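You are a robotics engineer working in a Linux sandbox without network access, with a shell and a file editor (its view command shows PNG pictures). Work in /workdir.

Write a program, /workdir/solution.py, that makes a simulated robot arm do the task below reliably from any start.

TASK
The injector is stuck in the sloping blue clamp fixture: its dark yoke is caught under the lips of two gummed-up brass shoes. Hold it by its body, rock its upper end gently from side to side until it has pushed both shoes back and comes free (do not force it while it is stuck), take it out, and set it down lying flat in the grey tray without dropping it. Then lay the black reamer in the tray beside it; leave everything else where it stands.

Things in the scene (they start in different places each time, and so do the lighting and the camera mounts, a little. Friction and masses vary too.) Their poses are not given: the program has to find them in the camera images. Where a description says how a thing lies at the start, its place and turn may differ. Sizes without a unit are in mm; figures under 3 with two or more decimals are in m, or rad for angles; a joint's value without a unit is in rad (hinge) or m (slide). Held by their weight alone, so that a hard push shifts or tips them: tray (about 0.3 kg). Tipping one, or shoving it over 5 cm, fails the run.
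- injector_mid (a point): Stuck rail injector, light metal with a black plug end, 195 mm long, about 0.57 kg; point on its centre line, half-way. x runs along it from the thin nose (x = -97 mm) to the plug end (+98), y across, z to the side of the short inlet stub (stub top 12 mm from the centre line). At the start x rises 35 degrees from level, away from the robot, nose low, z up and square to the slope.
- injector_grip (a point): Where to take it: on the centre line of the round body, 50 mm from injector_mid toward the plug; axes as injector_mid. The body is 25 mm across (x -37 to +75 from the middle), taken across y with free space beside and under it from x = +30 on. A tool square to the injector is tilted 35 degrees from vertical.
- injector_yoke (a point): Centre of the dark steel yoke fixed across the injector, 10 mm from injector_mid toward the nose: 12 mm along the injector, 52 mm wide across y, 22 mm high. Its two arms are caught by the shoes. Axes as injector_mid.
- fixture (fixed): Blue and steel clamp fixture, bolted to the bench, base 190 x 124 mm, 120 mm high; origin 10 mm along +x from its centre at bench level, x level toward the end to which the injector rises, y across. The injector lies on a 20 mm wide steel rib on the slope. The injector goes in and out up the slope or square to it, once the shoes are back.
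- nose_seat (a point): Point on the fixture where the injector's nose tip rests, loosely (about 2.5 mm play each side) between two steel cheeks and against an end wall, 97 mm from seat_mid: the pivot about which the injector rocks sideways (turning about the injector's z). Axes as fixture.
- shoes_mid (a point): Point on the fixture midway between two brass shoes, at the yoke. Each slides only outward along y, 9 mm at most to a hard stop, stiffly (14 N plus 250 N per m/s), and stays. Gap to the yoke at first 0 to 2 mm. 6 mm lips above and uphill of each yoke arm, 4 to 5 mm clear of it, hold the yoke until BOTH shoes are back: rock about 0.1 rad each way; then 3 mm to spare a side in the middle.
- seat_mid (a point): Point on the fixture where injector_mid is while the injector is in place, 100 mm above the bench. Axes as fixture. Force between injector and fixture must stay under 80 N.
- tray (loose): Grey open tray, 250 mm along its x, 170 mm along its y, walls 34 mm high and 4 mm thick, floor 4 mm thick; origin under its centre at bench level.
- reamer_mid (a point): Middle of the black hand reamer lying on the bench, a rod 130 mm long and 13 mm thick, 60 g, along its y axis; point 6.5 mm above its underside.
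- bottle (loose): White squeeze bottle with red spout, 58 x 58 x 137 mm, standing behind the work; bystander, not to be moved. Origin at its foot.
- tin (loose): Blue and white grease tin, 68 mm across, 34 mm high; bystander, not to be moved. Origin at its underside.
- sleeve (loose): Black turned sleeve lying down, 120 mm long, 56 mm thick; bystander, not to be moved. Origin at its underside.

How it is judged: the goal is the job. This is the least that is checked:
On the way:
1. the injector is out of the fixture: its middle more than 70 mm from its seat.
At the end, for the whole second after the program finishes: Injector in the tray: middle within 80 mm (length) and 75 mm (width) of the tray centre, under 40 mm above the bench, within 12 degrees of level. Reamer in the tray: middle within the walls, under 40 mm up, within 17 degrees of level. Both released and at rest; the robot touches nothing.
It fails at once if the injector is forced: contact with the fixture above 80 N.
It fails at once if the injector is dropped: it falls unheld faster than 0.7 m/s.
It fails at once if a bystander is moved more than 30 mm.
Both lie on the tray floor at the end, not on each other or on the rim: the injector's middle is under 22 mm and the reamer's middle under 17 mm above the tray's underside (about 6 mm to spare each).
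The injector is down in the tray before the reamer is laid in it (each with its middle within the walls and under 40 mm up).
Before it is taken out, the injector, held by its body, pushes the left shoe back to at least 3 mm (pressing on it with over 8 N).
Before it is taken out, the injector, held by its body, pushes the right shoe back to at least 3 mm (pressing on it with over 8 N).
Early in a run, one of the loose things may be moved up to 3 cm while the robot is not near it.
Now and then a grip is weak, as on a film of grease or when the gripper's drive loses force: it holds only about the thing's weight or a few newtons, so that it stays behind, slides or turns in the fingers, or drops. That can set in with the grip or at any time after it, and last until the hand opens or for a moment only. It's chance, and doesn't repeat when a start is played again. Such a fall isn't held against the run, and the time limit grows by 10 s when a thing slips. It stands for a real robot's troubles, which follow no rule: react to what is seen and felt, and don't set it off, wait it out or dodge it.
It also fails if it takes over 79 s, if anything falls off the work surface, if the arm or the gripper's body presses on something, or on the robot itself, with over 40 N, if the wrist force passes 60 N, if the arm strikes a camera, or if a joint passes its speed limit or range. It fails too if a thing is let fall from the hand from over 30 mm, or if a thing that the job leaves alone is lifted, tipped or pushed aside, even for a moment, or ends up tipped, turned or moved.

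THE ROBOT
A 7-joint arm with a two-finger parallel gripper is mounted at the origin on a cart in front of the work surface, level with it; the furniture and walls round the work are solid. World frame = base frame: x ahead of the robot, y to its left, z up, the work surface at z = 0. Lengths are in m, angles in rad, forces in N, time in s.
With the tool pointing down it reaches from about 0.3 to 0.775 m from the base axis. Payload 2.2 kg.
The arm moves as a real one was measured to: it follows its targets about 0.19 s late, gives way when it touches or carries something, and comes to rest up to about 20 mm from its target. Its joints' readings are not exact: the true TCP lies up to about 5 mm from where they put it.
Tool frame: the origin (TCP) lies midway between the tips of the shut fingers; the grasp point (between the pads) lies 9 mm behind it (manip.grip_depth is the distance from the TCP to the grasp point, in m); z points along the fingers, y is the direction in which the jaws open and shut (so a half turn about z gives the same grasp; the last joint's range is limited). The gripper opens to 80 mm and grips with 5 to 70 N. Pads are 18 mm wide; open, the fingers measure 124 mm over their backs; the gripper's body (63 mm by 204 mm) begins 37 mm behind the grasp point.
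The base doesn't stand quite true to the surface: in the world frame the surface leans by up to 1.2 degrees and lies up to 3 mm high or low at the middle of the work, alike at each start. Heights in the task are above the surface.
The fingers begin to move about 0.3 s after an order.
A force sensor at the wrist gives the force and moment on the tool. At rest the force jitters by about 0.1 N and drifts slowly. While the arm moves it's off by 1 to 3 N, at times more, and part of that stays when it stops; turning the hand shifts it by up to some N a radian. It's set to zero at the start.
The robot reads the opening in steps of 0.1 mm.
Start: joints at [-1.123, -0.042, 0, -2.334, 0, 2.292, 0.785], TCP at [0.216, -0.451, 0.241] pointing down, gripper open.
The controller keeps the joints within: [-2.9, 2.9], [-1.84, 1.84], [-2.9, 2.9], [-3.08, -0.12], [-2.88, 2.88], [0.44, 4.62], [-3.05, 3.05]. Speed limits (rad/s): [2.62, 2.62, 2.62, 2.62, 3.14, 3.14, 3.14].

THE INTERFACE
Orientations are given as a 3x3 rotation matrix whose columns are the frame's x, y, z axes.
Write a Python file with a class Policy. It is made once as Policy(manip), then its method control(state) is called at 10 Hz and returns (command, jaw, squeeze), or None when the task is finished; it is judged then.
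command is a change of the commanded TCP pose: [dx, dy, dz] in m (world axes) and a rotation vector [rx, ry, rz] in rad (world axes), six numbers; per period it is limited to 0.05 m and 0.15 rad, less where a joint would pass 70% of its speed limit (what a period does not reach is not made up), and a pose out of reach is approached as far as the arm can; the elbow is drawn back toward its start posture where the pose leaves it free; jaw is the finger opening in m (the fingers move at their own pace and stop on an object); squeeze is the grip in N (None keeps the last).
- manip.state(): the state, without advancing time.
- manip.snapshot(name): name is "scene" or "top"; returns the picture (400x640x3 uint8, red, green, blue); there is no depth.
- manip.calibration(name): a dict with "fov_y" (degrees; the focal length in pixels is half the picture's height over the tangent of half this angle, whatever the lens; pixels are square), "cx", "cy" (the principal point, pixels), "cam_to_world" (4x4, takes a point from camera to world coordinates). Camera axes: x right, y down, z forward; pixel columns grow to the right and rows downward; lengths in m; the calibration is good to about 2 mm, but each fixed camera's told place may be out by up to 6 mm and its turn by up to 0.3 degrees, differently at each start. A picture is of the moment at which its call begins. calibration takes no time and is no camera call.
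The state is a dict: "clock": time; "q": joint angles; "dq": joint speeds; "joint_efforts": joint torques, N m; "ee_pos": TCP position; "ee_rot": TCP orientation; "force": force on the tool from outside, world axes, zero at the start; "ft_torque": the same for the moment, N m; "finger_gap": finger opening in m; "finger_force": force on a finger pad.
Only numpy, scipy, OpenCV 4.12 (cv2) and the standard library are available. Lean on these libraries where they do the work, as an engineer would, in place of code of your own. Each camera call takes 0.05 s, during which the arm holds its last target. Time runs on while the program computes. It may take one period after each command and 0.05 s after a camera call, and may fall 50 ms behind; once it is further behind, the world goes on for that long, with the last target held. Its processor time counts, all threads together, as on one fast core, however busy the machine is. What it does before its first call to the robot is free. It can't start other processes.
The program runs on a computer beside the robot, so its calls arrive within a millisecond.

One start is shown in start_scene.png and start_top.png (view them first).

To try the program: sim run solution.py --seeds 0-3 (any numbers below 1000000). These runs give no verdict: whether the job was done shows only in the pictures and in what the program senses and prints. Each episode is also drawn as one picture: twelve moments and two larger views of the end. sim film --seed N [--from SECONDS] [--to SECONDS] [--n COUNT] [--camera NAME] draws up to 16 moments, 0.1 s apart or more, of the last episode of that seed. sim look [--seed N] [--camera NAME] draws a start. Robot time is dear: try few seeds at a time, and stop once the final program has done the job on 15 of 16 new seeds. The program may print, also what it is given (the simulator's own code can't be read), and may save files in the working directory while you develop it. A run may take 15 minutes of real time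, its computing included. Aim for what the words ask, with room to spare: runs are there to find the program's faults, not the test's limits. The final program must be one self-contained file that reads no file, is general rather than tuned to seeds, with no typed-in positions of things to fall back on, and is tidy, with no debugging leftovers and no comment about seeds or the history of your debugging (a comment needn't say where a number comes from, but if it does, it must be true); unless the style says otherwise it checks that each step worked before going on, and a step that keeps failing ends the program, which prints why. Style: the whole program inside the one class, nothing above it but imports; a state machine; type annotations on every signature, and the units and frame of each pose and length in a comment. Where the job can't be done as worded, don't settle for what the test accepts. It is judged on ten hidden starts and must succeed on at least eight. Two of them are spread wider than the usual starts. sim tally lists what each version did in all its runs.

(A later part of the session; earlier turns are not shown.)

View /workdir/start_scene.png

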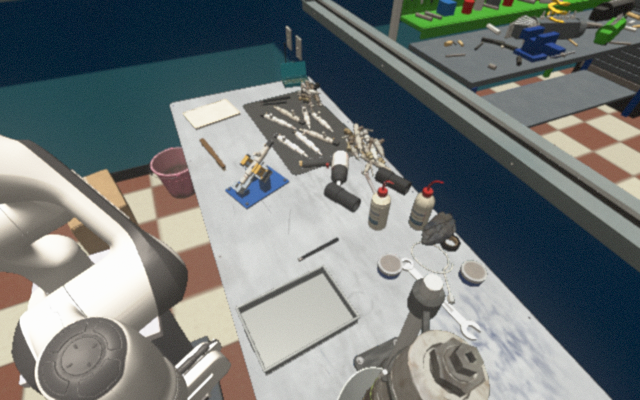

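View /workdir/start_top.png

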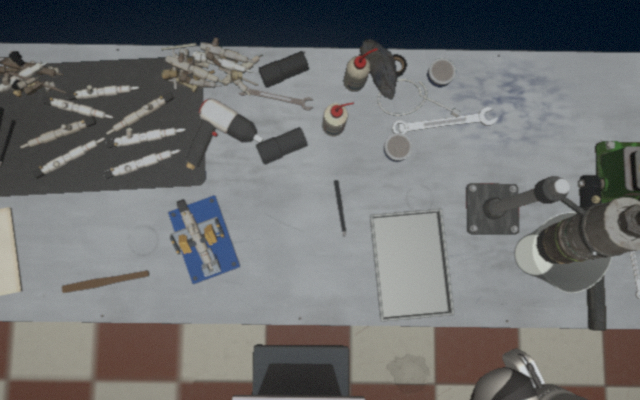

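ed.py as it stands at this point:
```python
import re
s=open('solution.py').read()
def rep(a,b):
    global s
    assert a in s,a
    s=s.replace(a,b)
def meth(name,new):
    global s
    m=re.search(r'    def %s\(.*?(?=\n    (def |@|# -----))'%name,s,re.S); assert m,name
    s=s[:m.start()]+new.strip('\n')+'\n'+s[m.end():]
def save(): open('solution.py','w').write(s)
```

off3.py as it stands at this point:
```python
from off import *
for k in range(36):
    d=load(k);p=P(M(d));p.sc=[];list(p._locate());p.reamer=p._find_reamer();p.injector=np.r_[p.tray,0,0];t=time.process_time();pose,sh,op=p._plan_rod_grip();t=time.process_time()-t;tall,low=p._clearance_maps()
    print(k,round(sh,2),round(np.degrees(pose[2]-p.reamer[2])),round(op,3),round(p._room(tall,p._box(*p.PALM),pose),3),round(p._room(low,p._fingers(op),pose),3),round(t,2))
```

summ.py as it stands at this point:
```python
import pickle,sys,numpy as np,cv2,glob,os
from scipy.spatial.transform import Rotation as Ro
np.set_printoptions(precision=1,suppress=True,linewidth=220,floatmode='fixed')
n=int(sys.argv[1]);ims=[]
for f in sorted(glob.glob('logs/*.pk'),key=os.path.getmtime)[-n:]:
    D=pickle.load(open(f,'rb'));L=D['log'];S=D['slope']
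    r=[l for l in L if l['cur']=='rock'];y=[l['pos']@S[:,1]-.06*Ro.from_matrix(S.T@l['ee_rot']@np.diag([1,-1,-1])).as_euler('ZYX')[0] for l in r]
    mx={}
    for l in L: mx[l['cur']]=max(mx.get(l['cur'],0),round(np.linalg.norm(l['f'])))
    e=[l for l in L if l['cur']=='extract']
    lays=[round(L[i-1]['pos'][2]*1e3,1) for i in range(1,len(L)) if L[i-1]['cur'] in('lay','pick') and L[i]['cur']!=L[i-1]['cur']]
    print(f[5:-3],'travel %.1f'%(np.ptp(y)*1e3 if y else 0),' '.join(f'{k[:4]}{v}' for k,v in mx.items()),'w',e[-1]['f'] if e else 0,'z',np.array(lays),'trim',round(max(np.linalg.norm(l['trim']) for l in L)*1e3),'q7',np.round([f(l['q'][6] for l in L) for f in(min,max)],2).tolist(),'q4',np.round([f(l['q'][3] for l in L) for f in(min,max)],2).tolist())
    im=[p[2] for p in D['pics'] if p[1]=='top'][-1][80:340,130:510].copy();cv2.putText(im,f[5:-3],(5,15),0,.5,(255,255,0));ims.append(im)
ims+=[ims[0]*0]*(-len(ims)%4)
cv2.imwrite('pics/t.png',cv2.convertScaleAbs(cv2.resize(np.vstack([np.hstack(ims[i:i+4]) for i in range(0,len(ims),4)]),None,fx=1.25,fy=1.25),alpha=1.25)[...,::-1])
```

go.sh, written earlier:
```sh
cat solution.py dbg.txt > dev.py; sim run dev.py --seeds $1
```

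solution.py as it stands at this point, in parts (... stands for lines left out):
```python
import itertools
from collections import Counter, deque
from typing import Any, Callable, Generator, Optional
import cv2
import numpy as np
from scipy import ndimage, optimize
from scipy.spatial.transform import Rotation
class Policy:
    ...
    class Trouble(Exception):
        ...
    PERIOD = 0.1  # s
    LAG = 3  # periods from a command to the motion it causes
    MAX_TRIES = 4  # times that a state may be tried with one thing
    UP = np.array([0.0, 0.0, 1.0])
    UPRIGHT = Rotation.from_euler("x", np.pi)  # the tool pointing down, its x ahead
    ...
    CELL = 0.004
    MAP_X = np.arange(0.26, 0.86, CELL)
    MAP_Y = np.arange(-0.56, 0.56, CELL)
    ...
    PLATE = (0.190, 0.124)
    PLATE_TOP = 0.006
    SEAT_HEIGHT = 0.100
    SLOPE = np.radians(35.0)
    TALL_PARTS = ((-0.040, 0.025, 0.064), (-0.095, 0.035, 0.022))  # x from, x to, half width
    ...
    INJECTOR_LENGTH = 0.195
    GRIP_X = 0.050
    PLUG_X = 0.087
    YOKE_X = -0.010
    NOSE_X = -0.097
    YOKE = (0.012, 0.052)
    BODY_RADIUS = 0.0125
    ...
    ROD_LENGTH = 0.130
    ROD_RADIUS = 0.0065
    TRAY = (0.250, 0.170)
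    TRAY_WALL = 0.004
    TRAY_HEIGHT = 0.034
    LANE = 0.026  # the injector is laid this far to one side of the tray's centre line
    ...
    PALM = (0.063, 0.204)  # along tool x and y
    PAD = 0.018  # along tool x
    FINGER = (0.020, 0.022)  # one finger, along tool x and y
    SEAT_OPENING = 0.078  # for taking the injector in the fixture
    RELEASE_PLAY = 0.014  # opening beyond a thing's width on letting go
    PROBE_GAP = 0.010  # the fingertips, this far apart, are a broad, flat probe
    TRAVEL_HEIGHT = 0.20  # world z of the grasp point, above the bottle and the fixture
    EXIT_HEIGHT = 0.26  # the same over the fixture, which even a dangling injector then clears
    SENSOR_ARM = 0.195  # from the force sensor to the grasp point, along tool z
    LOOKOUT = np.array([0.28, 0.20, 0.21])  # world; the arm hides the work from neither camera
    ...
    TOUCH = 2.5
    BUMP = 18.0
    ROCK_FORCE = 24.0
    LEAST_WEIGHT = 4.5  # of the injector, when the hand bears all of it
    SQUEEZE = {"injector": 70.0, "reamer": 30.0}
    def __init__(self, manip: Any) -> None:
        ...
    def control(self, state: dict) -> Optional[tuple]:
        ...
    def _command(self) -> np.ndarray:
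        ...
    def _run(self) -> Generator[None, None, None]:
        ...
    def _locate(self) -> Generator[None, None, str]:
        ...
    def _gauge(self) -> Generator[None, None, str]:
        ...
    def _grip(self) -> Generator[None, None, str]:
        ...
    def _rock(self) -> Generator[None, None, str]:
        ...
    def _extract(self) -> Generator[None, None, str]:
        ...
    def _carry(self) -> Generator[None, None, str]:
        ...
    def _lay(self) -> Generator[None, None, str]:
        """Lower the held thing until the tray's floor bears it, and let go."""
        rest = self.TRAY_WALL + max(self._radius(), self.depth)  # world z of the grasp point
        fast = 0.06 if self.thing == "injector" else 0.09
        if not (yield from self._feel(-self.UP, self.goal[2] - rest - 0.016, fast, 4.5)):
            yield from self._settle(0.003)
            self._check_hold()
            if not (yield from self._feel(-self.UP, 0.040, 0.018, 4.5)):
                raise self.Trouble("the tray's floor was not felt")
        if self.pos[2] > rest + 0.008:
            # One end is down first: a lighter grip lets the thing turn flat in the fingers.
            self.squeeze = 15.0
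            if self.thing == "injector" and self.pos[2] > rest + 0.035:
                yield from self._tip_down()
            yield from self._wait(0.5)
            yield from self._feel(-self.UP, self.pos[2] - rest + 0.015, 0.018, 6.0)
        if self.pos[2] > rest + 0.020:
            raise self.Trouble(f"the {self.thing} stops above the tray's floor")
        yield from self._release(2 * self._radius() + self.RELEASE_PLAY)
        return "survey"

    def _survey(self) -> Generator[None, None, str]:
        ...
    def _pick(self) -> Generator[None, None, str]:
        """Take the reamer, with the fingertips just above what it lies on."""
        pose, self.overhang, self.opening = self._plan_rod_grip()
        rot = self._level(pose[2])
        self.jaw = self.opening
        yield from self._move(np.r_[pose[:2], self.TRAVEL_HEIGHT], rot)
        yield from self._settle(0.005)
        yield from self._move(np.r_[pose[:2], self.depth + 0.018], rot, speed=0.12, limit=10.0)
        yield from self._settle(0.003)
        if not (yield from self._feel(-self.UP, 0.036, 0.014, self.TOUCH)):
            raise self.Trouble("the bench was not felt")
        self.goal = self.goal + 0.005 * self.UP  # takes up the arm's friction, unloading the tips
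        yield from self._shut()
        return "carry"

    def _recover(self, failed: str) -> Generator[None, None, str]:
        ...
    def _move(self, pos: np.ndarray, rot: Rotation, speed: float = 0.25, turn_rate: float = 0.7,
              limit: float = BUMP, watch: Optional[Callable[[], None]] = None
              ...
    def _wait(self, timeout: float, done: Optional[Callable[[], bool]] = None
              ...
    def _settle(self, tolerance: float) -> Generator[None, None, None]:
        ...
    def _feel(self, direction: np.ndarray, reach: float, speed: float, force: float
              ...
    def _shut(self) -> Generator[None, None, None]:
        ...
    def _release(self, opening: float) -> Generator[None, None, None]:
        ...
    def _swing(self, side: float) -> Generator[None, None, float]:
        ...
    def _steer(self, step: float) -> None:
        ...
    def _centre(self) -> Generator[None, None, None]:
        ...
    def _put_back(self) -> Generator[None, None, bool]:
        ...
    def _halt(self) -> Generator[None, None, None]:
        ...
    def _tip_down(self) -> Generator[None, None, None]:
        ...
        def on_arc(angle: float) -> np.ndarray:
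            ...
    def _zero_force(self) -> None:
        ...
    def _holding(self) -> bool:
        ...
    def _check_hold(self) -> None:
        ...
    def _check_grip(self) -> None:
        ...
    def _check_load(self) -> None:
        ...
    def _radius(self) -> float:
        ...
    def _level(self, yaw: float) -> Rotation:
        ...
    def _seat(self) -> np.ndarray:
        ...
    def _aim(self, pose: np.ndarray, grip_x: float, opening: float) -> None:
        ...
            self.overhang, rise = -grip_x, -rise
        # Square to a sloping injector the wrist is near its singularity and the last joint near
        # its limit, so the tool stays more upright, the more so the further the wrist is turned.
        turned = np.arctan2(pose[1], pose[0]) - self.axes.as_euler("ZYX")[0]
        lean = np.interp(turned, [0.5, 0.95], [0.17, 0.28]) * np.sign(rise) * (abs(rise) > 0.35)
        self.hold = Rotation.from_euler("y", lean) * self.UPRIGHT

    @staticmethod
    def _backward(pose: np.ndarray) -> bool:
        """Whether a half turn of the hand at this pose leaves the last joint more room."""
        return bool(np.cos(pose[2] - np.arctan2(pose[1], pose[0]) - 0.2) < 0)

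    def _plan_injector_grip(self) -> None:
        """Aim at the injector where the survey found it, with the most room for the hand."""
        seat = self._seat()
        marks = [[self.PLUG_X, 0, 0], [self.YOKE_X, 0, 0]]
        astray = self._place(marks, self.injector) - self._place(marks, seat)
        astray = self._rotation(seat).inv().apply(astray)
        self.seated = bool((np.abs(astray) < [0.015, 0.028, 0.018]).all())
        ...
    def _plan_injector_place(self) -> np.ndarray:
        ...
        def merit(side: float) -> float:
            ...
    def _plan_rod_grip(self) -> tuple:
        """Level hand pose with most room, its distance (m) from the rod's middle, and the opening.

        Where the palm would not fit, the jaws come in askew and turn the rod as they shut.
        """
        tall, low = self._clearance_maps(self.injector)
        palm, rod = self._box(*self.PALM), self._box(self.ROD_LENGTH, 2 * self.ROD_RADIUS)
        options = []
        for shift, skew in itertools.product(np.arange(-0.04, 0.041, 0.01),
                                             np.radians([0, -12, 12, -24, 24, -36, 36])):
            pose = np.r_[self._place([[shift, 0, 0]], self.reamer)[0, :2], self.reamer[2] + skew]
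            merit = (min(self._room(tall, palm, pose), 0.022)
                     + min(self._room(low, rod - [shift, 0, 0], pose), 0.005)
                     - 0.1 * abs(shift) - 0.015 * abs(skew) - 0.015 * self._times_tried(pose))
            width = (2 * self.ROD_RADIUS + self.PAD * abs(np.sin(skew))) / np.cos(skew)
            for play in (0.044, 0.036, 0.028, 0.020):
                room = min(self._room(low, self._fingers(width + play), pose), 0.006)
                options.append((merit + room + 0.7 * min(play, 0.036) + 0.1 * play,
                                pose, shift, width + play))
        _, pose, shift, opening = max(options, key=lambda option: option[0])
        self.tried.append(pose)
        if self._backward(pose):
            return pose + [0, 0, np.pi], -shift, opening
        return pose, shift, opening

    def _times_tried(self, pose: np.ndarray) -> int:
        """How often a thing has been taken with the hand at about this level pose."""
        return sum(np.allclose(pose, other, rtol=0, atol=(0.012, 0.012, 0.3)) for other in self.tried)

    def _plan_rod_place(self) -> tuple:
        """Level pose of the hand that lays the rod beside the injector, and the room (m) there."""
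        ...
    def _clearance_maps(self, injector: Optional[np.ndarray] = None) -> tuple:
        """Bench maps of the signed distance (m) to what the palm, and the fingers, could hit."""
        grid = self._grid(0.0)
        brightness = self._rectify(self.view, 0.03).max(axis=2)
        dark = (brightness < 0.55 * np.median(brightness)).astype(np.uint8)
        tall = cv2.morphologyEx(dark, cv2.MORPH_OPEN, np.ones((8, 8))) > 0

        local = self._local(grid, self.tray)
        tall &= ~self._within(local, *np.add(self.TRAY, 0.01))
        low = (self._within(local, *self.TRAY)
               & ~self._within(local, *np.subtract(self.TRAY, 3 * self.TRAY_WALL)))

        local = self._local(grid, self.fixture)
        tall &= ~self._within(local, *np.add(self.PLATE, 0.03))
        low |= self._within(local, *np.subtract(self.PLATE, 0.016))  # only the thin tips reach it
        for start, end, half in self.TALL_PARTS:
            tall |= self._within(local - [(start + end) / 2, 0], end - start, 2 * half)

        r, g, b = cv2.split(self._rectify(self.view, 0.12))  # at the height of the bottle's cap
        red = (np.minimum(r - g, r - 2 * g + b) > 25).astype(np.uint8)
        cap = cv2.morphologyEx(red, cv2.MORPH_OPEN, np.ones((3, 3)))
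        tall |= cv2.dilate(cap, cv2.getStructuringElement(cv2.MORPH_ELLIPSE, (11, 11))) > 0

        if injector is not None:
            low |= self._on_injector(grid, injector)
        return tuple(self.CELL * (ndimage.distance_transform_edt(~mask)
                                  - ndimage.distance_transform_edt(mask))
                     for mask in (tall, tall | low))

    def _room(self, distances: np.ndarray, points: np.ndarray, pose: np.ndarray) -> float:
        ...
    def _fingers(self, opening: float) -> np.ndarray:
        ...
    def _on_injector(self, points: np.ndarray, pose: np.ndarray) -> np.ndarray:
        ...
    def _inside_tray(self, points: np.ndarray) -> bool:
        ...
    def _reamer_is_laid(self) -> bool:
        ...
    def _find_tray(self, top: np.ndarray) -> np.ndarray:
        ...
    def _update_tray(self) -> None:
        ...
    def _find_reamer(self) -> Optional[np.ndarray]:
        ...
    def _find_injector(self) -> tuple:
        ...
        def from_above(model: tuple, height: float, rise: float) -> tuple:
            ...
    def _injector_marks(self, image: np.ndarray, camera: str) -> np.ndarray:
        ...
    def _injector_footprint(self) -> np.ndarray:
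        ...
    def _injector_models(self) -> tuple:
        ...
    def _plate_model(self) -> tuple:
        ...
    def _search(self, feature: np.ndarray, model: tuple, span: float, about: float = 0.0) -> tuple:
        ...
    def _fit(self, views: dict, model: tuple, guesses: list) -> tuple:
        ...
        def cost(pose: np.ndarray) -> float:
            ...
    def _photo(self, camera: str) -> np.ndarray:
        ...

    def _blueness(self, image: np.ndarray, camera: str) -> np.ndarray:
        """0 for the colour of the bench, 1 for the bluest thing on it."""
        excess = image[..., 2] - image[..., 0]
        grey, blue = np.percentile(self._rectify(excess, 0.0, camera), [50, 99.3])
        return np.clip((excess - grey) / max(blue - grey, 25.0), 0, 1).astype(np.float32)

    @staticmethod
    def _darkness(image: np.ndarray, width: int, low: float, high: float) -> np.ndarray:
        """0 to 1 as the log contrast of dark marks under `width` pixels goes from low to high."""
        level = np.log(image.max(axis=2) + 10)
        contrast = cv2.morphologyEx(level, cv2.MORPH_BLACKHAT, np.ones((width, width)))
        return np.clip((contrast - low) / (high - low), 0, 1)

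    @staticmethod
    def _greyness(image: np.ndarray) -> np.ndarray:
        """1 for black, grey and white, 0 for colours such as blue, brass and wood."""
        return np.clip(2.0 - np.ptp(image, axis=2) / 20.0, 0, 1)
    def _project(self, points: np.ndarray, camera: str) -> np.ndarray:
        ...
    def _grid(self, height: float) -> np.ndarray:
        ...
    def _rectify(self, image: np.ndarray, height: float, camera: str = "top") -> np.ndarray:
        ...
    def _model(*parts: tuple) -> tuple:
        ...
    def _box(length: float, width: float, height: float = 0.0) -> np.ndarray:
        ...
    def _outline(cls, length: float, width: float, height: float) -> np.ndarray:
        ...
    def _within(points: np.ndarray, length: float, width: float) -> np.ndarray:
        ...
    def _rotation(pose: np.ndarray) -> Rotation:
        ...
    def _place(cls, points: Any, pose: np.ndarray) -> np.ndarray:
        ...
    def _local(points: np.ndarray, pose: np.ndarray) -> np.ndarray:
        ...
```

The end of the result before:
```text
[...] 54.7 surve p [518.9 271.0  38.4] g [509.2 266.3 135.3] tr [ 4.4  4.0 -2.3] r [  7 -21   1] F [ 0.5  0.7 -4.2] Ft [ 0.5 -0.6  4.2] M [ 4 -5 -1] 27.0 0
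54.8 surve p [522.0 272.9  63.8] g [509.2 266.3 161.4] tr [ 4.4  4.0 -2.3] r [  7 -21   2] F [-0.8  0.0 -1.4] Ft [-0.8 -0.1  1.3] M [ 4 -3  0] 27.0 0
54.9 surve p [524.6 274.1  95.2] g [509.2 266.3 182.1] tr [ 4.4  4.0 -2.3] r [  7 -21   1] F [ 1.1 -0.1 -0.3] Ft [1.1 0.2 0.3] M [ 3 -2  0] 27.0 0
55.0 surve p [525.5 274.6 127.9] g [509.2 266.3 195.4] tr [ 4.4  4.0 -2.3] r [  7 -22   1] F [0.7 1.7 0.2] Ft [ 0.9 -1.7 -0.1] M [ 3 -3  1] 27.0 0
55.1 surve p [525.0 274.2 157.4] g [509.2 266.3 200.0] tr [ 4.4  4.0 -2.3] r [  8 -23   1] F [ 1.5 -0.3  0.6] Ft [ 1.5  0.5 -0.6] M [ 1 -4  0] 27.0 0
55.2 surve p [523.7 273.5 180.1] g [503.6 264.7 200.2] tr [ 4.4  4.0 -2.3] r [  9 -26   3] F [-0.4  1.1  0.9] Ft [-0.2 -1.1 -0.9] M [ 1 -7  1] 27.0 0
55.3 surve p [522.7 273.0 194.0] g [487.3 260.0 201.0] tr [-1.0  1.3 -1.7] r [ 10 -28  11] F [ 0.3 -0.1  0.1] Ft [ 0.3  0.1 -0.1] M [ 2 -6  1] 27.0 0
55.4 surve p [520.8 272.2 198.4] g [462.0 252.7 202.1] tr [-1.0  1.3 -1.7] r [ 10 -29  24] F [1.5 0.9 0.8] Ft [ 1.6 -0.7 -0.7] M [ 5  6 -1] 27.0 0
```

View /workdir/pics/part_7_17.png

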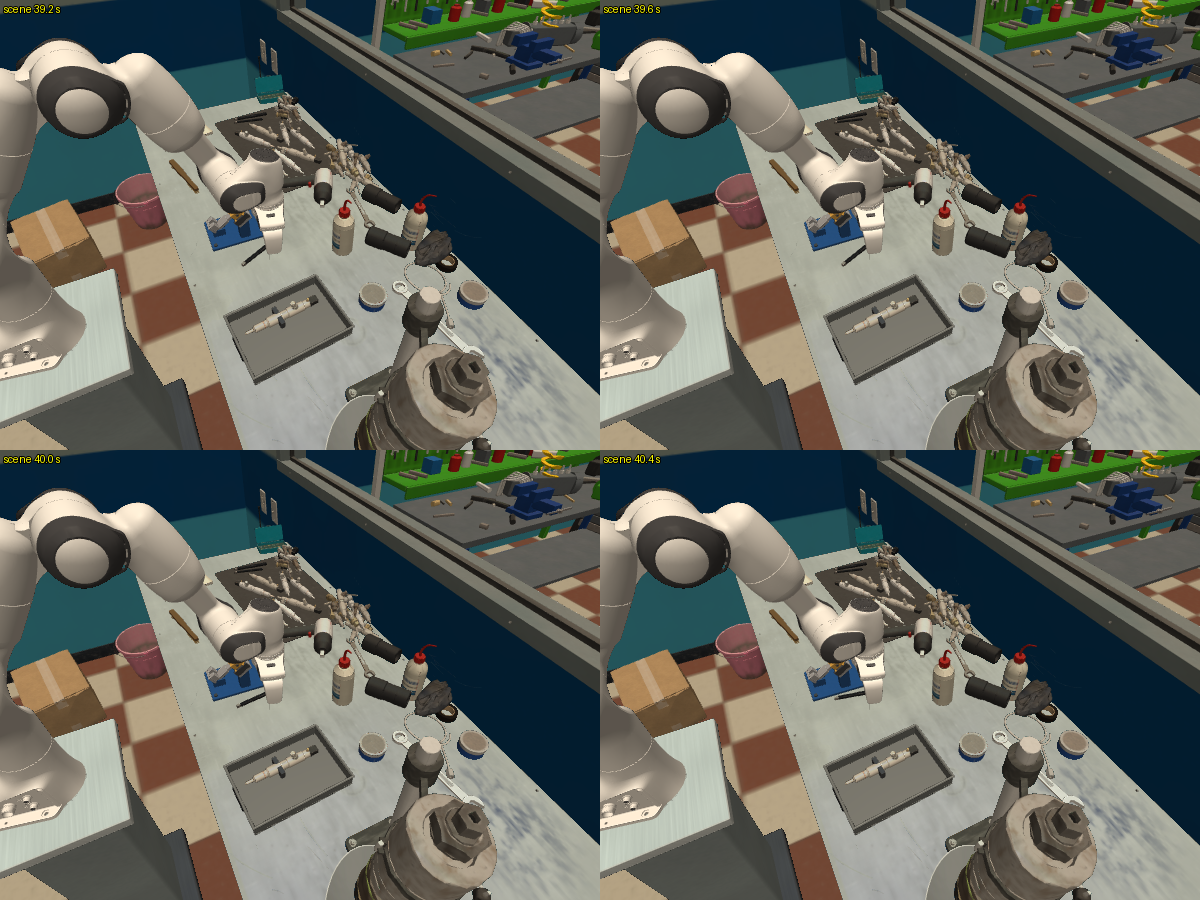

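```bash
cd /workdir; python3 - <<'E'
from ed import *
rep('''            merit = (min(self._room(tall, palm, pose), 0.022)
                     + min(self._room(low, rod - [shift, 0, 0], pose), 0.005)
''','''            merit = (self._ease(self._room(tall, palm, pose) - 0.008, 0.014)
                     + min(self._room(low, rod - [shift, 0, 0], pose), 0.005)
''')
rep('''                room = min(self._room(low, self._fingers(width + play), pose), 0.006)
''','''                room = self._ease(self._room(low, self._fingers(width + play), pose), 0.006)
''')
rep('''    def _times_tried''','''    @staticmethod
    def _ease(room: float, enough: float) -> float:
        """Worth (m) of a clearance: no more beyond `enough`, and far less for an overlap."""
        return min(room, enough) + 3.0 * min(room, 0.0)

    def _times_tried''')
rep("np.subtract(self.PLATE, 0.016))","np.subtract(self.PLATE, 0.012))")
rep('''        self.goal = self.goal + 0.005 * self.UP  # takes up the arm's friction, unloading the tips
        yield from self._shut()
''','''        if self.pos[2] > self.depth + 0.006:
            # A finger may stand on an edge beside the rod: draw it in and feel again.
            self.jaw = self.opening - 0.020
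            yield from self._wait(0.7)
            yield from self._feel(-self.UP, 0.020, 0.014, self.TOUCH)
        self.goal = self.goal + 0.005 * self.UP  # takes up the arm's friction, unloading the tips
        yield from self._shut()
        yield from self._move(self.goal + 0.06 * self.UP, rot, speed=0.06, watch=self._check_hold)
''')
rep('''        yield from self._release(2 * self._radius() + self.RELEASE_PLAY)
''','''        yield from self._release(2 * self._radius() + self.RELEASE_PLAY)
        yield from self._move(self.goal + 0.03 * self.UP, self.goal_rot, speed=0.05)
''')
save()
E
OMP_NUM_THREADS=1 python3 off3.py | paste - - -; sh go.sh 17-17; python3 summ.py 1; awk 'length>100{print FILENAME": "FNR": "length}' solution.py; cat solution.py
```

```text
0 0.0 0 0.057 0.048 0.034 0.15	1 0.0 0 0.057 0.068 0.038 0.18	2 0.0 0 0.057 0.083 0.102 0.19
3 0.0 0 0.057 0.057 0.04 0.19	4 0.01 0 0.057 0.022 0.032 0.14	5 0.04 -36 0.073 0.028 0.038 0.22
6 0.0 0 0.057 0.047 0.036 0.23	7 0.0 0 0.057 0.048 0.091 0.17	8 0.0 0 0.057 0.078 0.109 0.19
9 0.0 0 0.057 0.11 0.015 0.19	10 0.01 36 0.073 0.032 0.006 0.19	11 0.0 0 0.057 0.034 0.049 0.19
12 0.0 0 0.057 0.087 0.127 0.17	13 0.0 0 0.057 0.091 0.078 0.19	14 0.0 0 0.057 0.05 0.053 0.2
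15 0.04 0 0.057 0.024 0.012 0.19	16 0.0 0 0.057 0.032 0.07 0.17	17 0.0 0 0.057 0.059 0.074 0.16
18 0.0 0 0.057 0.025 0.022 0.18	19 0.03 0 0.057 0.025 0.015 0.17	20 0.0 0 0.057 0.066 0.033 0.2
21 0.0 0 0.057 0.036 0.032 0.15	22 0.0 0 0.057 0.069 0.006 0.21	23 0.0 0 0.057 0.015 0.014 0.2
24 0.0 0 0.057 0.031 0.025 0.17	25 0.01 0 0.057 0.03 0.065 0.21	26 -0.04 156 0.066 0.024 0.033 0.17
27 -0.04 24 0.066 0.02 0.045 0.21	28 0.02 0 0.057 0.021 0.051 0.15	29 -0.03 -12 0.061 0.025 0.057 0.19
30 -0.02 0 0.057 0.022 0.07 0.22	31 0.0 0 0.057 0.074 0.094 0.19	32 0.0 0 0.057 0.072 0.006 0.2
33 0.04 0 0.057 0.026 0.06 0.19	34 0.0 0 0.057 0.066 0.092 0.18	35 -0.01 0 0.057 0.022 0.037 0.19
seed 17: ran (59.14 s, 0.84 s of it while the program computed)
  peaks (forces smoothed over 0.04 s; joint_speed as a share of its limit): {'wrist_N': 21.99, 'joint_speed': 0.5}
  printed:
    tag 4413989
    13.2 s, rock: the grip gave way
    The injector and the reamer lie in the tray.
    locate@0.0 <506,152,-3:0.51> <502,-222,3:0.84> [549.9 149.3 128.7] gauge@0.1 [552.1 149.2 125.6] grip@8.6 rock@13.1 grip@14.6 rock@16.7 [552.1 148.2 125.6] extract@23.9 <502,-223,3:0.84> carry@26.1 lay@29.4 survey@34.9 <502,-223,3:0.84> <537,36,23:0.93> <500,-193,4:0.90> INJ[ 500. -193.    4.   16.    0.]True pick@38.0 carry@46.3 lay@48.9 survey@54.3 <504,-224,4:0.83> <477,-253,3:0.93> <501,-194,5:0.90> INJ[ 501. -194.    5.   16.    0.]True
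seed 17 drawn, picture: /workdir/pics/film_70_17.png
1 run
4413989 travel 21.5 loca0 gaug5 grip4 rock22 extr6 carr8 lay11 surv3 pick9 w [-0.0 -0.3 -5.2] z [27.5 57.8 12.4] trim 15 q7 [-0.23, 1.9] q4 [-2.87, -1.91]
solution.py: 251: 101
solution.py: 443: 101
solution.py: 657: 102
solution.py: 667: 101
solution.py: 790: 102
import itertools
from collections import Counter, deque
from typing import Any, Callable, Generator, Optional

import cv2
import numpy as np
from scipy import ndimage, optimize
from scipy.spatial.transform import Rotation


class Policy:
    """Rocks the injector out of its clamp, then lays it and the reamer in the tray.

    A state machine: each state is a generator that yields once per control period and
    returns the name of the next state. When all goes well the order is
        locate, gauge, grip, rock, extract, carry, lay, survey, pick, carry, lay, survey.
    A state that fails raises Trouble, and `_recover` chooses where to go on.

    Units are m, rad, N and s. Positions and forces are in the world frame unless a comment
    says otherwise. A hand pose is the grasp point and the tool's rotation in the world.
    A thing's pose is (x, y, yaw) in the world, with its frame level at bench height, or
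    (x, y, yaw, z, rise) where its frame is raised to z and its x axis rises by `rise`.
    """

    class Trouble(Exception):
        """A step did not work; the argument says why."""

    PERIOD = 0.1  # s
    LAG = 3  # periods from a command to the motion it causes
    MAX_TRIES = 4  # times that a state may be tried with one thing

    UP = np.array([0.0, 0.0, 1.0])
    UPRIGHT = Rotation.from_euler("x", np.pi)  # the tool pointing down, its x ahead

    # Bench map (m, world): rows along x, columns along y.
    CELL = 0.004
    MAP_X = np.arange(0.26, 0.86, CELL)
    MAP_Y = np.arange(-0.56, 0.56, CELL)

    # Fixture (m, rad), in a level frame under the centre of its base plate.
    PLATE = (0.190, 0.124)
    PLATE_TOP = 0.006
    SEAT_HEIGHT = 0.100
    SLOPE = np.radians(35.0)
    TALL_PARTS = ((-0.040, 0.025, 0.064), (-0.095, 0.035, 0.022))  # x from, x to, half width

    # Injector (m), in its own frame, with the origin at its middle.
    INJECTOR_LENGTH = 0.195
    GRIP_X = 0.050
    PLUG_X = 0.087
    YOKE_X = -0.010
    NOSE_X = -0.097
    YOKE = (0.012, 0.052)
    BODY_RADIUS = 0.0125

    # Reamer and tray (m), each in its own frame, x along its length.
    ROD_LENGTH = 0.130
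    ROD_RADIUS = 0.0065
    TRAY = (0.250, 0.170)
    TRAY_WALL = 0.004
    TRAY_HEIGHT = 0.034
    LANE = 0.026  # the injector is laid this far to one side of the tray's centre line

    # Hand (m).
    PALM = (0.063, 0.204)  # along tool x and y
    PAD = 0.018  # along tool x
    FINGER = (0.020, 0.022)  # one finger, along tool x and y
    SEAT_OPENING = 0.078  # for taking the injector in the fixture
    RELEASE_PLAY = 0.014  # opening beyond a thing's width on letting go
    PROBE_GAP = 0.010  # the fingertips, this far apart, are a broad, flat probe
    TRAVEL_HEIGHT = 0.20  # world z of the grasp point, above the bottle and the fixture
    EXIT_HEIGHT = 0.26  # the same over the fixture, which even a dangling injector then clears
    SENSOR_ARM = 0.195  # from the force sensor to the grasp point, along tool z
    LOOKOUT = np.array([0.28, 0.20, 0.21])  # world; the arm hides the work from neither camera

    # Forces (N).
    TOUCH = 2.5
    BUMP = 18.0
    ROCK_FORCE = 24.0
    LEAST_WEIGHT = 4.5  # of the injector, when the hand bears all of it
    SQUEEZE = {"injector": 70.0, "reamer": 30.0}

    def __init__(self, manip: Any) -> None:
        self.manip = manip
        self.depth = float(manip.grip_depth)  # m, from the TCP back to the grasp point
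        self.cameras = {name: manip.calibration(name) for name in ("top", "scene")}
        self.camera_error = {name: np.zeros(3) for name in self.cameras}  # m, world
        self.states = {
            "locate": self._locate, "gauge": self._gauge, "grip": self._grip,
            "rock": self._rock, "extract": self._extract, "carry": self._carry,
            "lay": self._lay, "survey": self._survey, "pick": self._pick,
        }
        self.machine = self._run()

        self.jaw = 0.0  # m
        self.squeeze = 20.0  # N
        self.history: deque = deque(maxlen=self.LAG)  # the last commanded hand poses
        self.trim = np.zeros(3)  # m, world; added to the goal to cancel sag and friction
        self.trim_turn = np.zeros(3)  # rad, world; the same for the rotation
        self.trimming = True  # off while the hand is meant to give way
        self.readings: deque = deque(maxlen=4)  # the last force (N) and moment (N m), world
        self.tare = np.zeros(6)  # the same with the hand free and empty

        self.tray: Optional[np.ndarray] = None  # pose
        self.thing = "injector"  # what is being worked on
        self.hold = self.UPRIGHT  # the tool's rotation in the frame of the held thing
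        self.overhang = 0.0  # m along that frame's x, from the thing's middle to the grasp point
        self.tried: list = []  # level hand poses at which lying things have been taken
        self.seated = True  # the injector lies in the fixture's seat
        self.freed = False  # both shoes are back

    # ------------------------------------------------------------------ control loop

    def control(self, state: dict) -> Optional[tuple]:
        self.state = state
        self.rot = Rotation.from_matrix(state["ee_rot"])
        self.pos = state["ee_pos"] - self.depth * state["ee_rot"][:, 2]  # grasp point
        self.readings.append(np.r_[state["force"], state["ft_torque"]])
        self.force = state["force"] - self.tare[:3]
        self.gap = state["finger_gap"]
        if not self.history:
            self.goal, self.goal_rot = self.pos.copy(), self.rot  # the wanted hand pose
            self.history.extend([(self.pos.copy(), self.rot)] * self.LAG)
        try:
            next(self.machine)
        except StopIteration:
            return None
        return self._command(), self.jaw, self.squeeze

    def _command(self) -> np.ndarray:
        """Change of the commanded TCP pose (m, rad, world) that brings the hand to its goal."""
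        (old, old_rot), (last, last_rot) = self.history[0], self.history[-1]
        slow = np.linalg.norm(last - old) < 0.015 and (last_rot * old_rot.inv()).magnitude() < 0.04
        if self.trimming and slow:
            self.trim += 0.4 * (np.clip(old - self.pos, -0.1, 0.1) - self.trim)
            missing = np.clip((old_rot * self.rot.inv()).as_rotvec(), -0.3, 0.3)
            self.trim_turn += 0.2 * (missing - self.trim_turn)
        pos, rot = self.goal + self.trim, Rotation.from_rotvec(self.trim_turn) * self.goal_rot
        self.history.append((pos, rot))
        tip = self.depth * self.UP
        shift = pos + rot.apply(tip) - last - last_rot.apply(tip)
        return np.r_[shift, (rot * last_rot.inv()).as_rotvec()]

    def _run(self) -> Generator[None, None, None]:
        tries: Counter = Counter()
        name, reason = "locate", ""
        while name != "done":
            tries[name, self.thing] += 1
            if tries[name, self.thing] > self.MAX_TRIES:
                print(f"Giving up at '{name}' with the {self.thing}: {reason}.")
                return
            try:
                name = yield from self.states[name]()
                reason = reason or "it does not come to lie in the tray"
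            except self.Trouble as trouble:
                reason = str(trouble)
                print(f"{self.state['clock']:.1f} s, {name}: {reason}")
                name = yield from self._recover(name)
        print("The injector and the reamer lie in the tray.")

    # ------------------------------------------------------------------ states

    def _locate(self) -> Generator[None, None, str]:
        """Find the fixture, halving the two cameras' disagreement, and the tray."""
        yield
        self.first_views = {name: self._photo(name) for name in self.cameras}
        self.view = self.first_views["top"]  # the latest top picture
        model = self._plate_model()
        self.fixture, score = self._search(self._blueness(self.view, "top"), model, np.pi)
        if score < 0.3:
            raise self.Trouble("no blue fixture in view")
        steps = np.arange(-0.016, 0.017, self.CELL)
        guesses = [self.fixture + [dx, dy, 0] for dx in steps for dy in steps]
        other, score = self._fit({"scene": self._blueness(self.first_views["scene"], "scene")},
                                 model, guesses)
        if score > 0.2:
            half = np.r_[(other - self.fixture)[:2] / 2, 0.0]
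            self.camera_error["top"] += half
            self.camera_error["scene"] -= half
            self.fixture += half
        self.tray = self._find_tray(self.view)
        self._aim(self._seat(), self.GRIP_X, self.SEAT_OPENING)
        return "gauge"

    def _gauge(self) -> Generator[None, None, str]:
        """Touch the top of the injector's body with the fingertips to learn how deep to grip."""
        normal = self.axes.apply(self.UP)
        rot = self.axes * self.hold
        along, _, down = np.abs(rot.inv().apply(normal))
        tip = self.depth * down + self.PAD / 2 * along  # m, the lowest edge of the fingertips
        on_top = self.grip_point + (self.BODY_RADIUS + tip) * normal
        above = on_top + 0.09 * normal
        above[2] = max(above[2], self.TRAVEL_HEIGHT)
        yaw = self.axes.as_euler("ZYX")[0]
        self.jaw = self.PROBE_GAP
        yield from self._move(above, Rotation.from_euler("z", yaw) * self.UPRIGHT)
        yield from self._move(on_top + 0.045 * normal, rot, speed=0.15, turn_rate=0.45)
        yield from self._settle(0.006)
        yield from self._move(on_top + 0.014 * normal, rot, speed=0.06, limit=10.0)
        yield from self._settle(0.002)
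        self._zero_force()
        if not (yield from self._feel(-normal, 0.028, 0.015, self.TOUCH)):
            raise self.Trouble("the fingers did not meet the injector")
        self.grip_point += normal * ((self.pos - on_top) @ normal)
        yield from self._move(self.pos + 0.010 * normal, rot, speed=0.05)
        return "grip"

    def _grip(self) -> Generator[None, None, str]:
        """Take the injector by its body, giving way sideways as the fingers shut."""
        self.jaw = self.opening
        yield from self._wait(1.5, lambda: self.gap > self.jaw - 0.016)
        yield from self._move(self.grip_point, self.axes * self.hold, speed=0.03,
                              limit=10.0)
        yield from self._settle(0.002)
        self._zero_force()
        yield from self._shut()
        return "rock" if self.seated else "extract"

    def _rock(self) -> Generator[None, None, str]:
        """Swing the injector about its nose to the stop of each shoe, then to the middle."""
        if not self.freed:
            left = yield from self._swing(1.0)
            right = yield from self._swing(-1.0)
            if left - right < 0.018:
                raise self.Trouble(f"the yoke moves only {1e3 * (left - right):.0f} mm")
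            # The middle between the stops shows the cameras' sideways error.
            error = self.axes.apply([0, (left + right) / 2, 0])
            self.grip_point += error
            self.fixture[:2] += error[:2]
            self.tray[:2] += error[:2]
            for name in self.camera_error:
                self.camera_error[name] += error
            self.freed = True
        yield from self._centre()
        return "extract"

    def _extract(self) -> Generator[None, None, str]:
        """Lift the injector square to itself, stopping if a lip still holds it."""
        along, _, normal = self.axes.as_matrix().T
        start = self.goal.copy()
        for rise, speed in ((0.018 * normal, 0.02), (0.050 * normal + 0.008 * along, 0.05)):
            yield from self._move(start + rise, self.goal_rot, speed=speed, limit=16.0,
                                  watch=self._check_grip)
        yield from self._wait(0.6)
        self._check_load()
        self._update_tray()
        return "carry"

    def _carry(self) -> Generator[None, None, str]:
        """Bring the held thing, level, over its place in the tray."""
        pose = self._plan_injector_place() if self.thing == "injector" else self._plan_rod_place()[0]
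        level = self._level((self.goal_rot * self.hold.inv()).as_euler("ZYX")[0])
        clear = np.r_[self.goal[:2], self.TRAVEL_HEIGHT]
        if self.seated:
            clear = self._place([[0.045, 0, self.EXIT_HEIGHT]], self.fixture)[0]
            self.seated = False
        yield from self._move(clear, level, speed=0.2, turn_rate=0.45, watch=self._check_hold)
        yield from self._move(np.r_[pose[:2], self.TRAVEL_HEIGHT], self._level(pose[2]),
                              watch=self._check_hold)
        yield from self._settle(0.008)
        return "lay"

    def _lay(self) -> Generator[None, None, str]:
        """Lower the held thing until the tray's floor bears it, and let go."""
        rest = self.TRAY_WALL + max(self._radius(), self.depth)  # world z of the grasp point
< truncated lines 293-718 >
...tart, 2 * half)

        r, g, b = cv2.split(self._rectify(self.view, 0.12))  # at the height of the bottle's cap
        red = (np.minimum(r - g, r - 2 * g + b) > 25).astype(np.uint8)
        cap = cv2.morphologyEx(red, cv2.MORPH_OPEN, np.ones((3, 3)))
        tall |= cv2.dilate(cap, cv2.getStructuringElement(cv2.MORPH_ELLIPSE, (11, 11))) > 0

        if injector is not None:
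            low |= self._on_injector(grid, injector)
        return tuple(self.CELL * (ndimage.distance_transform_edt(~mask)
                                  - ndimage.distance_transform_edt(mask))
                     for mask in (tall, tall | low))

    def _room(self, distances: np.ndarray, points: np.ndarray, pose: np.ndarray) -> float:
        """Least clearance (m) of points given in the frame of a pose."""
        cells = (self._place(points, pose)[:, :2] - [self.MAP_X[0], self.MAP_Y[0]]) / self.CELL
        return float(ndimage.map_coordinates(distances, cells.T, order=1, mode="nearest").min())

    def _fingers(self, opening: float) -> np.ndarray:
        """Footprint (m, tool frame) of the fingers at this opening."""
        return self._box(self.FINGER[0], opening + 2 * self.FINGER[1])

    def _on_injector(self, points: np.ndarray, pose: np.ndarray) -> np.ndarray:
        """Which world points are over an injector lying at this pose."""
        local = self._local(points, pose)
        return (self._within(local, self.INJECTOR_LENGTH, 2 * self.BODY_RADIUS)
                | self._within(local - [self.YOKE_X, 0], *self.YOKE))

    def _inside_tray(self, points: np.ndarray) -> bool:
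        """Whether all these world points are over the tray's floor."""
        floor = np.subtract(self.TRAY, 2 * self.TRAY_WALL)
        return bool(self._within(self._local(points, self.tray), *floor).all())

    def _reamer_is_laid(self) -> bool:
        axis = self._place(self._box(self.ROD_LENGTH - 0.008, 0.0), self.reamer)
        return self._inside_tray(axis) and not self._on_injector(axis, self.injector).any()

    # ------------------------------------------------------------------ finding things
    # A model is (points, weights), with the points (m) in the thing's frame. Its score at a
    # pose is the weighted sum of a feature picture at the points: 1 for a perfect match.

    def _find_tray(self, top: np.ndarray) -> np.ndarray:
        """Pose of the tray, by the upright faces of its walls, which look dark."""
        size, height = np.subtract(self.TRAY, 1.5 * self.TRAY_WALL), self.TRAY_HEIGHT / 2
        model = self._model((self._outline(*size, height), 1.0),
                            (self._outline(*(size - 0.02), height), -0.5),
                            (self._outline(*(size + 0.02), height), -0.5))
        yaws = (np.pi, 0.0) if self.tray is None else (0.8, self.tray[2])
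        pose, score = self._search(self._darkness(top, 7, 0.0, 0.2), model, *yaws)
        if score < 0.4:
            raise self.Trouble("no tray in view")
        return pose

    def _update_tray(self) -> None:
        """Look at the tray again, as it may have been moved, unless the arm hides it."""
        top = self._photo("top")
        try:
            pose = self._find_tray(top)
        except self.Trouble:
            return
        if np.linalg.norm(pose[:2] - self.tray[:2]) < 0.06:
            self.tray, self.view = pose, top

    def _find_reamer(self) -> Optional[np.ndarray]:
        """Pose of the reamer, a dark bar with clear space round it; None if it is hidden."""
        ends = [self._box(0.012, 0.004, self.ROD_RADIUS) + [x, 0, 0] for x in (-0.072, 0.072)]
        model = self._model((self._box(0.112, 0.004, self.ROD_RADIUS), 1.0),
                            (self._outline(0.140, 0.028, self.ROD_RADIUS), -0.7),
                            (np.vstack(ends), -0.5))
        brightness = self.view.max(axis=2)
        broad = np.clip(4.0 - 8.0 * brightness / np.median(self._rectify(brightness, 0.0)), 0, 1)
        broad = cv2.dilate(cv2.erode(broad, np.ones((9, 9))), np.ones((13, 13)))  # too wide
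        black = self._darkness(self.view, 11, 0.2, 0.6) * self._greyness(self.view) * (1 - broad)
        pose, score = self._search(black, model, np.pi)
        return pose if score > 0.6 else None

    def _find_injector(self) -> tuple:
        """Pose of the injector, and whether it lies flat on the tray's floor."""
        views = {"top": self._injector_marks(self.view, "top")}

        def from_above(model: tuple, height: float, rise: float) -> tuple:
            points = self._place(model[0], np.array([0, 0, 0, height, rise]))
            pose, score = self._search(views["top"], (points, model[1]), 2 * np.pi)
            return np.r_[pose, height, rise], score

        flat, rolled = self._injector_models()
        lying, score = from_above(flat, self.TRAY_WALL + self.BODY_RADIUS, 0.0)
        in_tray = self._inside_tray(self._place(self._injector_footprint(), lying))
        if in_tray and score > 0.7:
            return lying, True

        # Elsewhere it may lean on something: the second camera tells its height and rise.
        views["scene"] = self._injector_marks(self._photo("scene"), "scene")
        eye = np.asarray(self.cameras["top"]["cam_to_world"])[:3, 3]
        pose, score = self._fit(views, flat, [self._seat()])
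        fits = [(pose, score + (0.08 if score > 0.4 else 0.0))]  # the seat wins a close call
        for model, pose in ((flat, lying), (flat, from_above(flat, self.SEAT_HEIGHT, 0.7)[0]),
                            (rolled, from_above(rolled, 0.03, 0.0)[0])):
            guesses = []
            for z, rise in itertools.product(np.arange(0.012, 0.15, 0.006), np.arange(-0.9, 1, 0.15)):
                xy = eye[:2] + (pose[:2] - eye[:2]) * (eye[2] - z) / (eye[2] - pose[3])
                if z + self.NOSE_X * abs(np.sin(rise)) > 0:
                    guesses.append(np.r_[xy, pose[2], z, rise])
            fits.append(self._fit(views, model, guesses))
        pose, score = best = max(fits, key=lambda fit: fit[1])
        if in_tray and best is fits[1]:
            return lying, True
        if score < 0.35:
            raise self.Trouble("no injector in view")
        return pose, False

    def _injector_marks(self, image: np.ndarray, camera: str) -> np.ndarray:
        """Dark grey marks, less the reamer and those that other things made at the start."""
        others = self._darkness(self.first_views[camera], 15, 0.1, 0.4)
        covers = [(self._place(self._injector_footprint(), self._seat()), 0.0)]
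        if self.reamer is not None:
            rod = self._box(self.ROD_LENGTH, 0.004, self.ROD_RADIUS)
            covers.append((self._place(rod, self.reamer), 1.0))
        for points, value in covers:
            for column, row in self._project(points, camera).round().astype(int):
                cv2.circle(others, (column, row), 3, value, -1)
        return np.clip(self._darkness(image, 15, 0.1, 0.4) - others, 0, 1) * self._greyness(image)

    def _injector_footprint(self) -> np.ndarray:
        """Points (m) that cover the injector, in its own frame."""
        return np.vstack([self._box(self.INJECTOR_LENGTH, self.BODY_RADIUS),
                          self._box(*self.YOKE) + [self.YOKE_X, 0, 0]])

    def _injector_models(self) -> tuple:
        """The injector with its yoke level, and rolled onto one end of its yoke.

        The plug and the yoke are dark, with a light body between and clear space round them.
        """
        plug, yoke = np.array([self.PLUG_X, 0, 0]), np.array([self.YOKE_X, 0, 0])
        common = ((self._box(0.014, 0.012) + plug, 0.5),
                  (self._outline(0.036, 0.034, 0.0) + plug, -0.3),
                  (self._box(0.060, 0.004) + (plug + yoke) / 2, -0.35),
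                  (self._box(0.050, 0.004) + (yoke + [self.NOSE_X, 0, 0]) / 2, -0.35))
        arms = np.vstack([self._box(0.006, 0.008) + [0, y, 0] for y in (-0.019, 0.019)])
        flat = self._model(*common, (arms + yoke, 0.5), (self._box(0.006, 0.004) + yoke, -0.2),
                           (self._outline(0.026, 0.066, 0.0) + yoke, -0.3))
        rolled = self._model(*common, (self._box(0.006, 0.014, 0.022) + yoke, 0.45),
                             (self._outline(0.028, 0.040, 0.022) + yoke, -0.4))
        return flat, rolled

    def _plate_model(self) -> tuple:
        """Blue just inside the edge of the fixture's plate, and not blue just outside."""
        return self._model((self._outline(*np.subtract(self.PLATE, 0.006), self.PLATE_TOP), 1.0),
                           (self._outline(*np.add(self.PLATE, 0.006), self.PLATE_TOP), -1.0))

    def _search(self, feature: np.ndarray, model: tuple, span: float, about: float = 0.0) -> tuple:
        """Best level pose in a top picture, yaw within `about` +- span / 2, and its score."""
        points, weights = model
        flat = self._rectify(cv2.GaussianBlur(feature, (0, 0), 0.8), points[:, 2].mean())
        half = int(np.linalg.norm(points[:, :2], axis=1).max() / self.CELL) + 1
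        edges = (np.arange(-half, half + 2) - 0.5) * self.CELL
        peaks = []
        for yaw in about + np.arange(-span / 2, span / 2, 2.0 / half):
            turned = self._place(points, np.array([0, 0, yaw]))
            kernel = np.histogram2d(turned[:, 0], turned[:, 1], edges, weights=weights)[0]
            scores = cv2.filter2D(flat, -1, np.float32(kernel), borderType=cv2.BORDER_CONSTANT)
            _, score, _, (column, row) = cv2.minMaxLoc(scores)
            peaks.append((score, self.MAP_X[row], self.MAP_Y[column], yaw))
        fits = [self._fit({"top": feature}, model, [np.array(peak[1:])])
                for peak in sorted(peaks)[-3:]]
        return max(fits, key=lambda fit: fit[1])

    def _fit(self, views: dict, model: tuple, guesses: list) -> tuple:
        """The best guess at a pose, refined, and its mean score over the cameras' features."""
        points, weights = model
        smooth = {name: cv2.GaussianBlur(feature, (0, 0), 0.7) for name, feature in views.items()}

        def cost(pose: np.ndarray) -> float:
            world = self._place(points, pose)
            return -np.mean([weights @ ndimage.map_coordinates(
                feature, self._project(world, name).T[::-1], order=1)
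                for name, feature in smooth.items()])

        guess = min(guesses, key=cost)
        steps = np.diag([0.005, 0.005, 0.04, 0.005, 0.08][:len(guess)])
        fit = optimize.minimize(cost, guess, method="Nelder-Mead", options={
            "initial_simplex": np.vstack([guess, guess + steps]), "xatol": 1e-3, "fatol": 1e-3})
        return fit.x, -fit.fun

    # ------------------------------------------------------------------ pictures and geometry

    def _photo(self, camera: str) -> np.ndarray:
        """Mean of two pictures, to lessen the noise."""
        return np.mean([self.manip.snapshot(camera) for _ in range(2)], axis=0, dtype=np.float32)

    def _blueness(self, image: np.ndarray, camera: str) -> np.ndarray:
        """0 for the colour of the bench, 1 for the bluest thing on it."""
        excess = image[..., 2] - image[..., 0]
        grey, blue = np.percentile(self._rectify(excess, 0.0, camera), [50, 99.3])
        return np.clip((excess - grey) / max(blue - grey, 25.0), 0, 1).astype(np.float32)

    @staticmethod
    def _darkness(image: np.ndarray, width: int, low: float, high: float) -> np.ndarray:
        """0 to 1 as the log contrast of dark marks under `width` pixels goes from low to high."""
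        level = np.log(image.max(axis=2) + 10)
        contrast = cv2.morphologyEx(level, cv2.MORPH_BLACKHAT, np.ones((width, width)))
        return np.clip((contrast - low) / (high - low), 0, 1)

    @staticmethod
    def _greyness(image: np.ndarray) -> np.ndarray:
        """1 for black, grey and white, 0 for colours such as blue, brass and wood."""
        return np.clip(2.0 - np.ptp(image, axis=2) / 20.0, 0, 1)

    def _project(self, points: np.ndarray, camera: str) -> np.ndarray:
        """World points (m) to pixels (column, row)."""
        calibration = self.cameras[camera]
        pose = np.asarray(calibration["cam_to_world"])
        local = (points - pose[:3, 3] - self.camera_error[camera]) @ pose[:3, :3]
        focal = 200.0 / np.tan(np.radians(calibration["fov_y"]) / 2)
        return focal * local[..., :2] / local[..., 2:] + [calibration["cx"], calibration["cy"]]

    def _grid(self, height: float) -> np.ndarray:
        """World points (m) of the bench map's cells at this height."""
        x, y = np.meshgrid(self.MAP_X, self.MAP_Y, indexing="ij")
        return np.dstack([x, y, np.full_like(x, height)])

    def _rectify(self, image: np.ndarray, height: float, camera: str = "top") -> np.ndarray:
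        """A picture resampled on the bench map, true for things at this height (m)."""
        pixels = self._project(self._grid(height), camera).astype(np.float32)
        return cv2.remap(image, pixels, None, cv2.INTER_LINEAR, borderMode=cv2.BORDER_REPLICATE)

    @staticmethod
    def _model(*parts: tuple) -> tuple:
        """Join (points, total weight) parts."""
        return (np.vstack([points for points, _ in parts]),
                np.concatenate([np.full(len(points), w / len(points)) for points, w in parts]))

    @staticmethod
    def _box(length: float, width: float, height: float = 0.0) -> np.ndarray:
        """Points that fill a centred, level rectangle (m)."""
        x, y = (np.linspace(-size / 2, size / 2, int(size / 0.004) + 2) for size in (length, width))
        return np.stack(np.meshgrid(x, y, [height]), axis=-1).reshape(-1, 3)

    @classmethod
    def _outline(cls, length: float, width: float, height: float) -> np.ndarray:
        """Points on the edge of a centred, level rectangle (m)."""
        points = cls._box(length, width, height)
        return points[~cls._within(points, length - 0.001, width - 0.001)]

    @staticmethod
    def _within(points: np.ndarray, length: float, width: float) -> np.ndarray:
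        """Which points lie in a centred rectangle (m)."""
        return (np.abs(points[..., 0]) < length / 2) & (np.abs(points[..., 1]) < width / 2)

    @staticmethod
    def _rotation(pose: np.ndarray) -> Rotation:
        """World rotation of a thing's pose."""
        return Rotation.from_euler("ZY", [pose[2], -pose[4] if len(pose) > 3 else 0.0])

    @classmethod
    def _place(cls, points: Any, pose: np.ndarray) -> np.ndarray:
        """Points (m) from the frame of a thing's pose to the world."""
        origin = [pose[0], pose[1], pose[3] if len(pose) > 3 else 0.0]
        return cls._rotation(pose).apply(points) + origin

    @staticmethod
    def _local(points: np.ndarray, pose: np.ndarray) -> np.ndarray:
        """x, y (m) of world points in the level frame of a thing's pose."""
        cos, sin = np.cos(pose[2]), np.sin(pose[2])
        return (points[..., :2] - pose[:2]) @ np.array([[cos, -sin], [sin, cos]])
```

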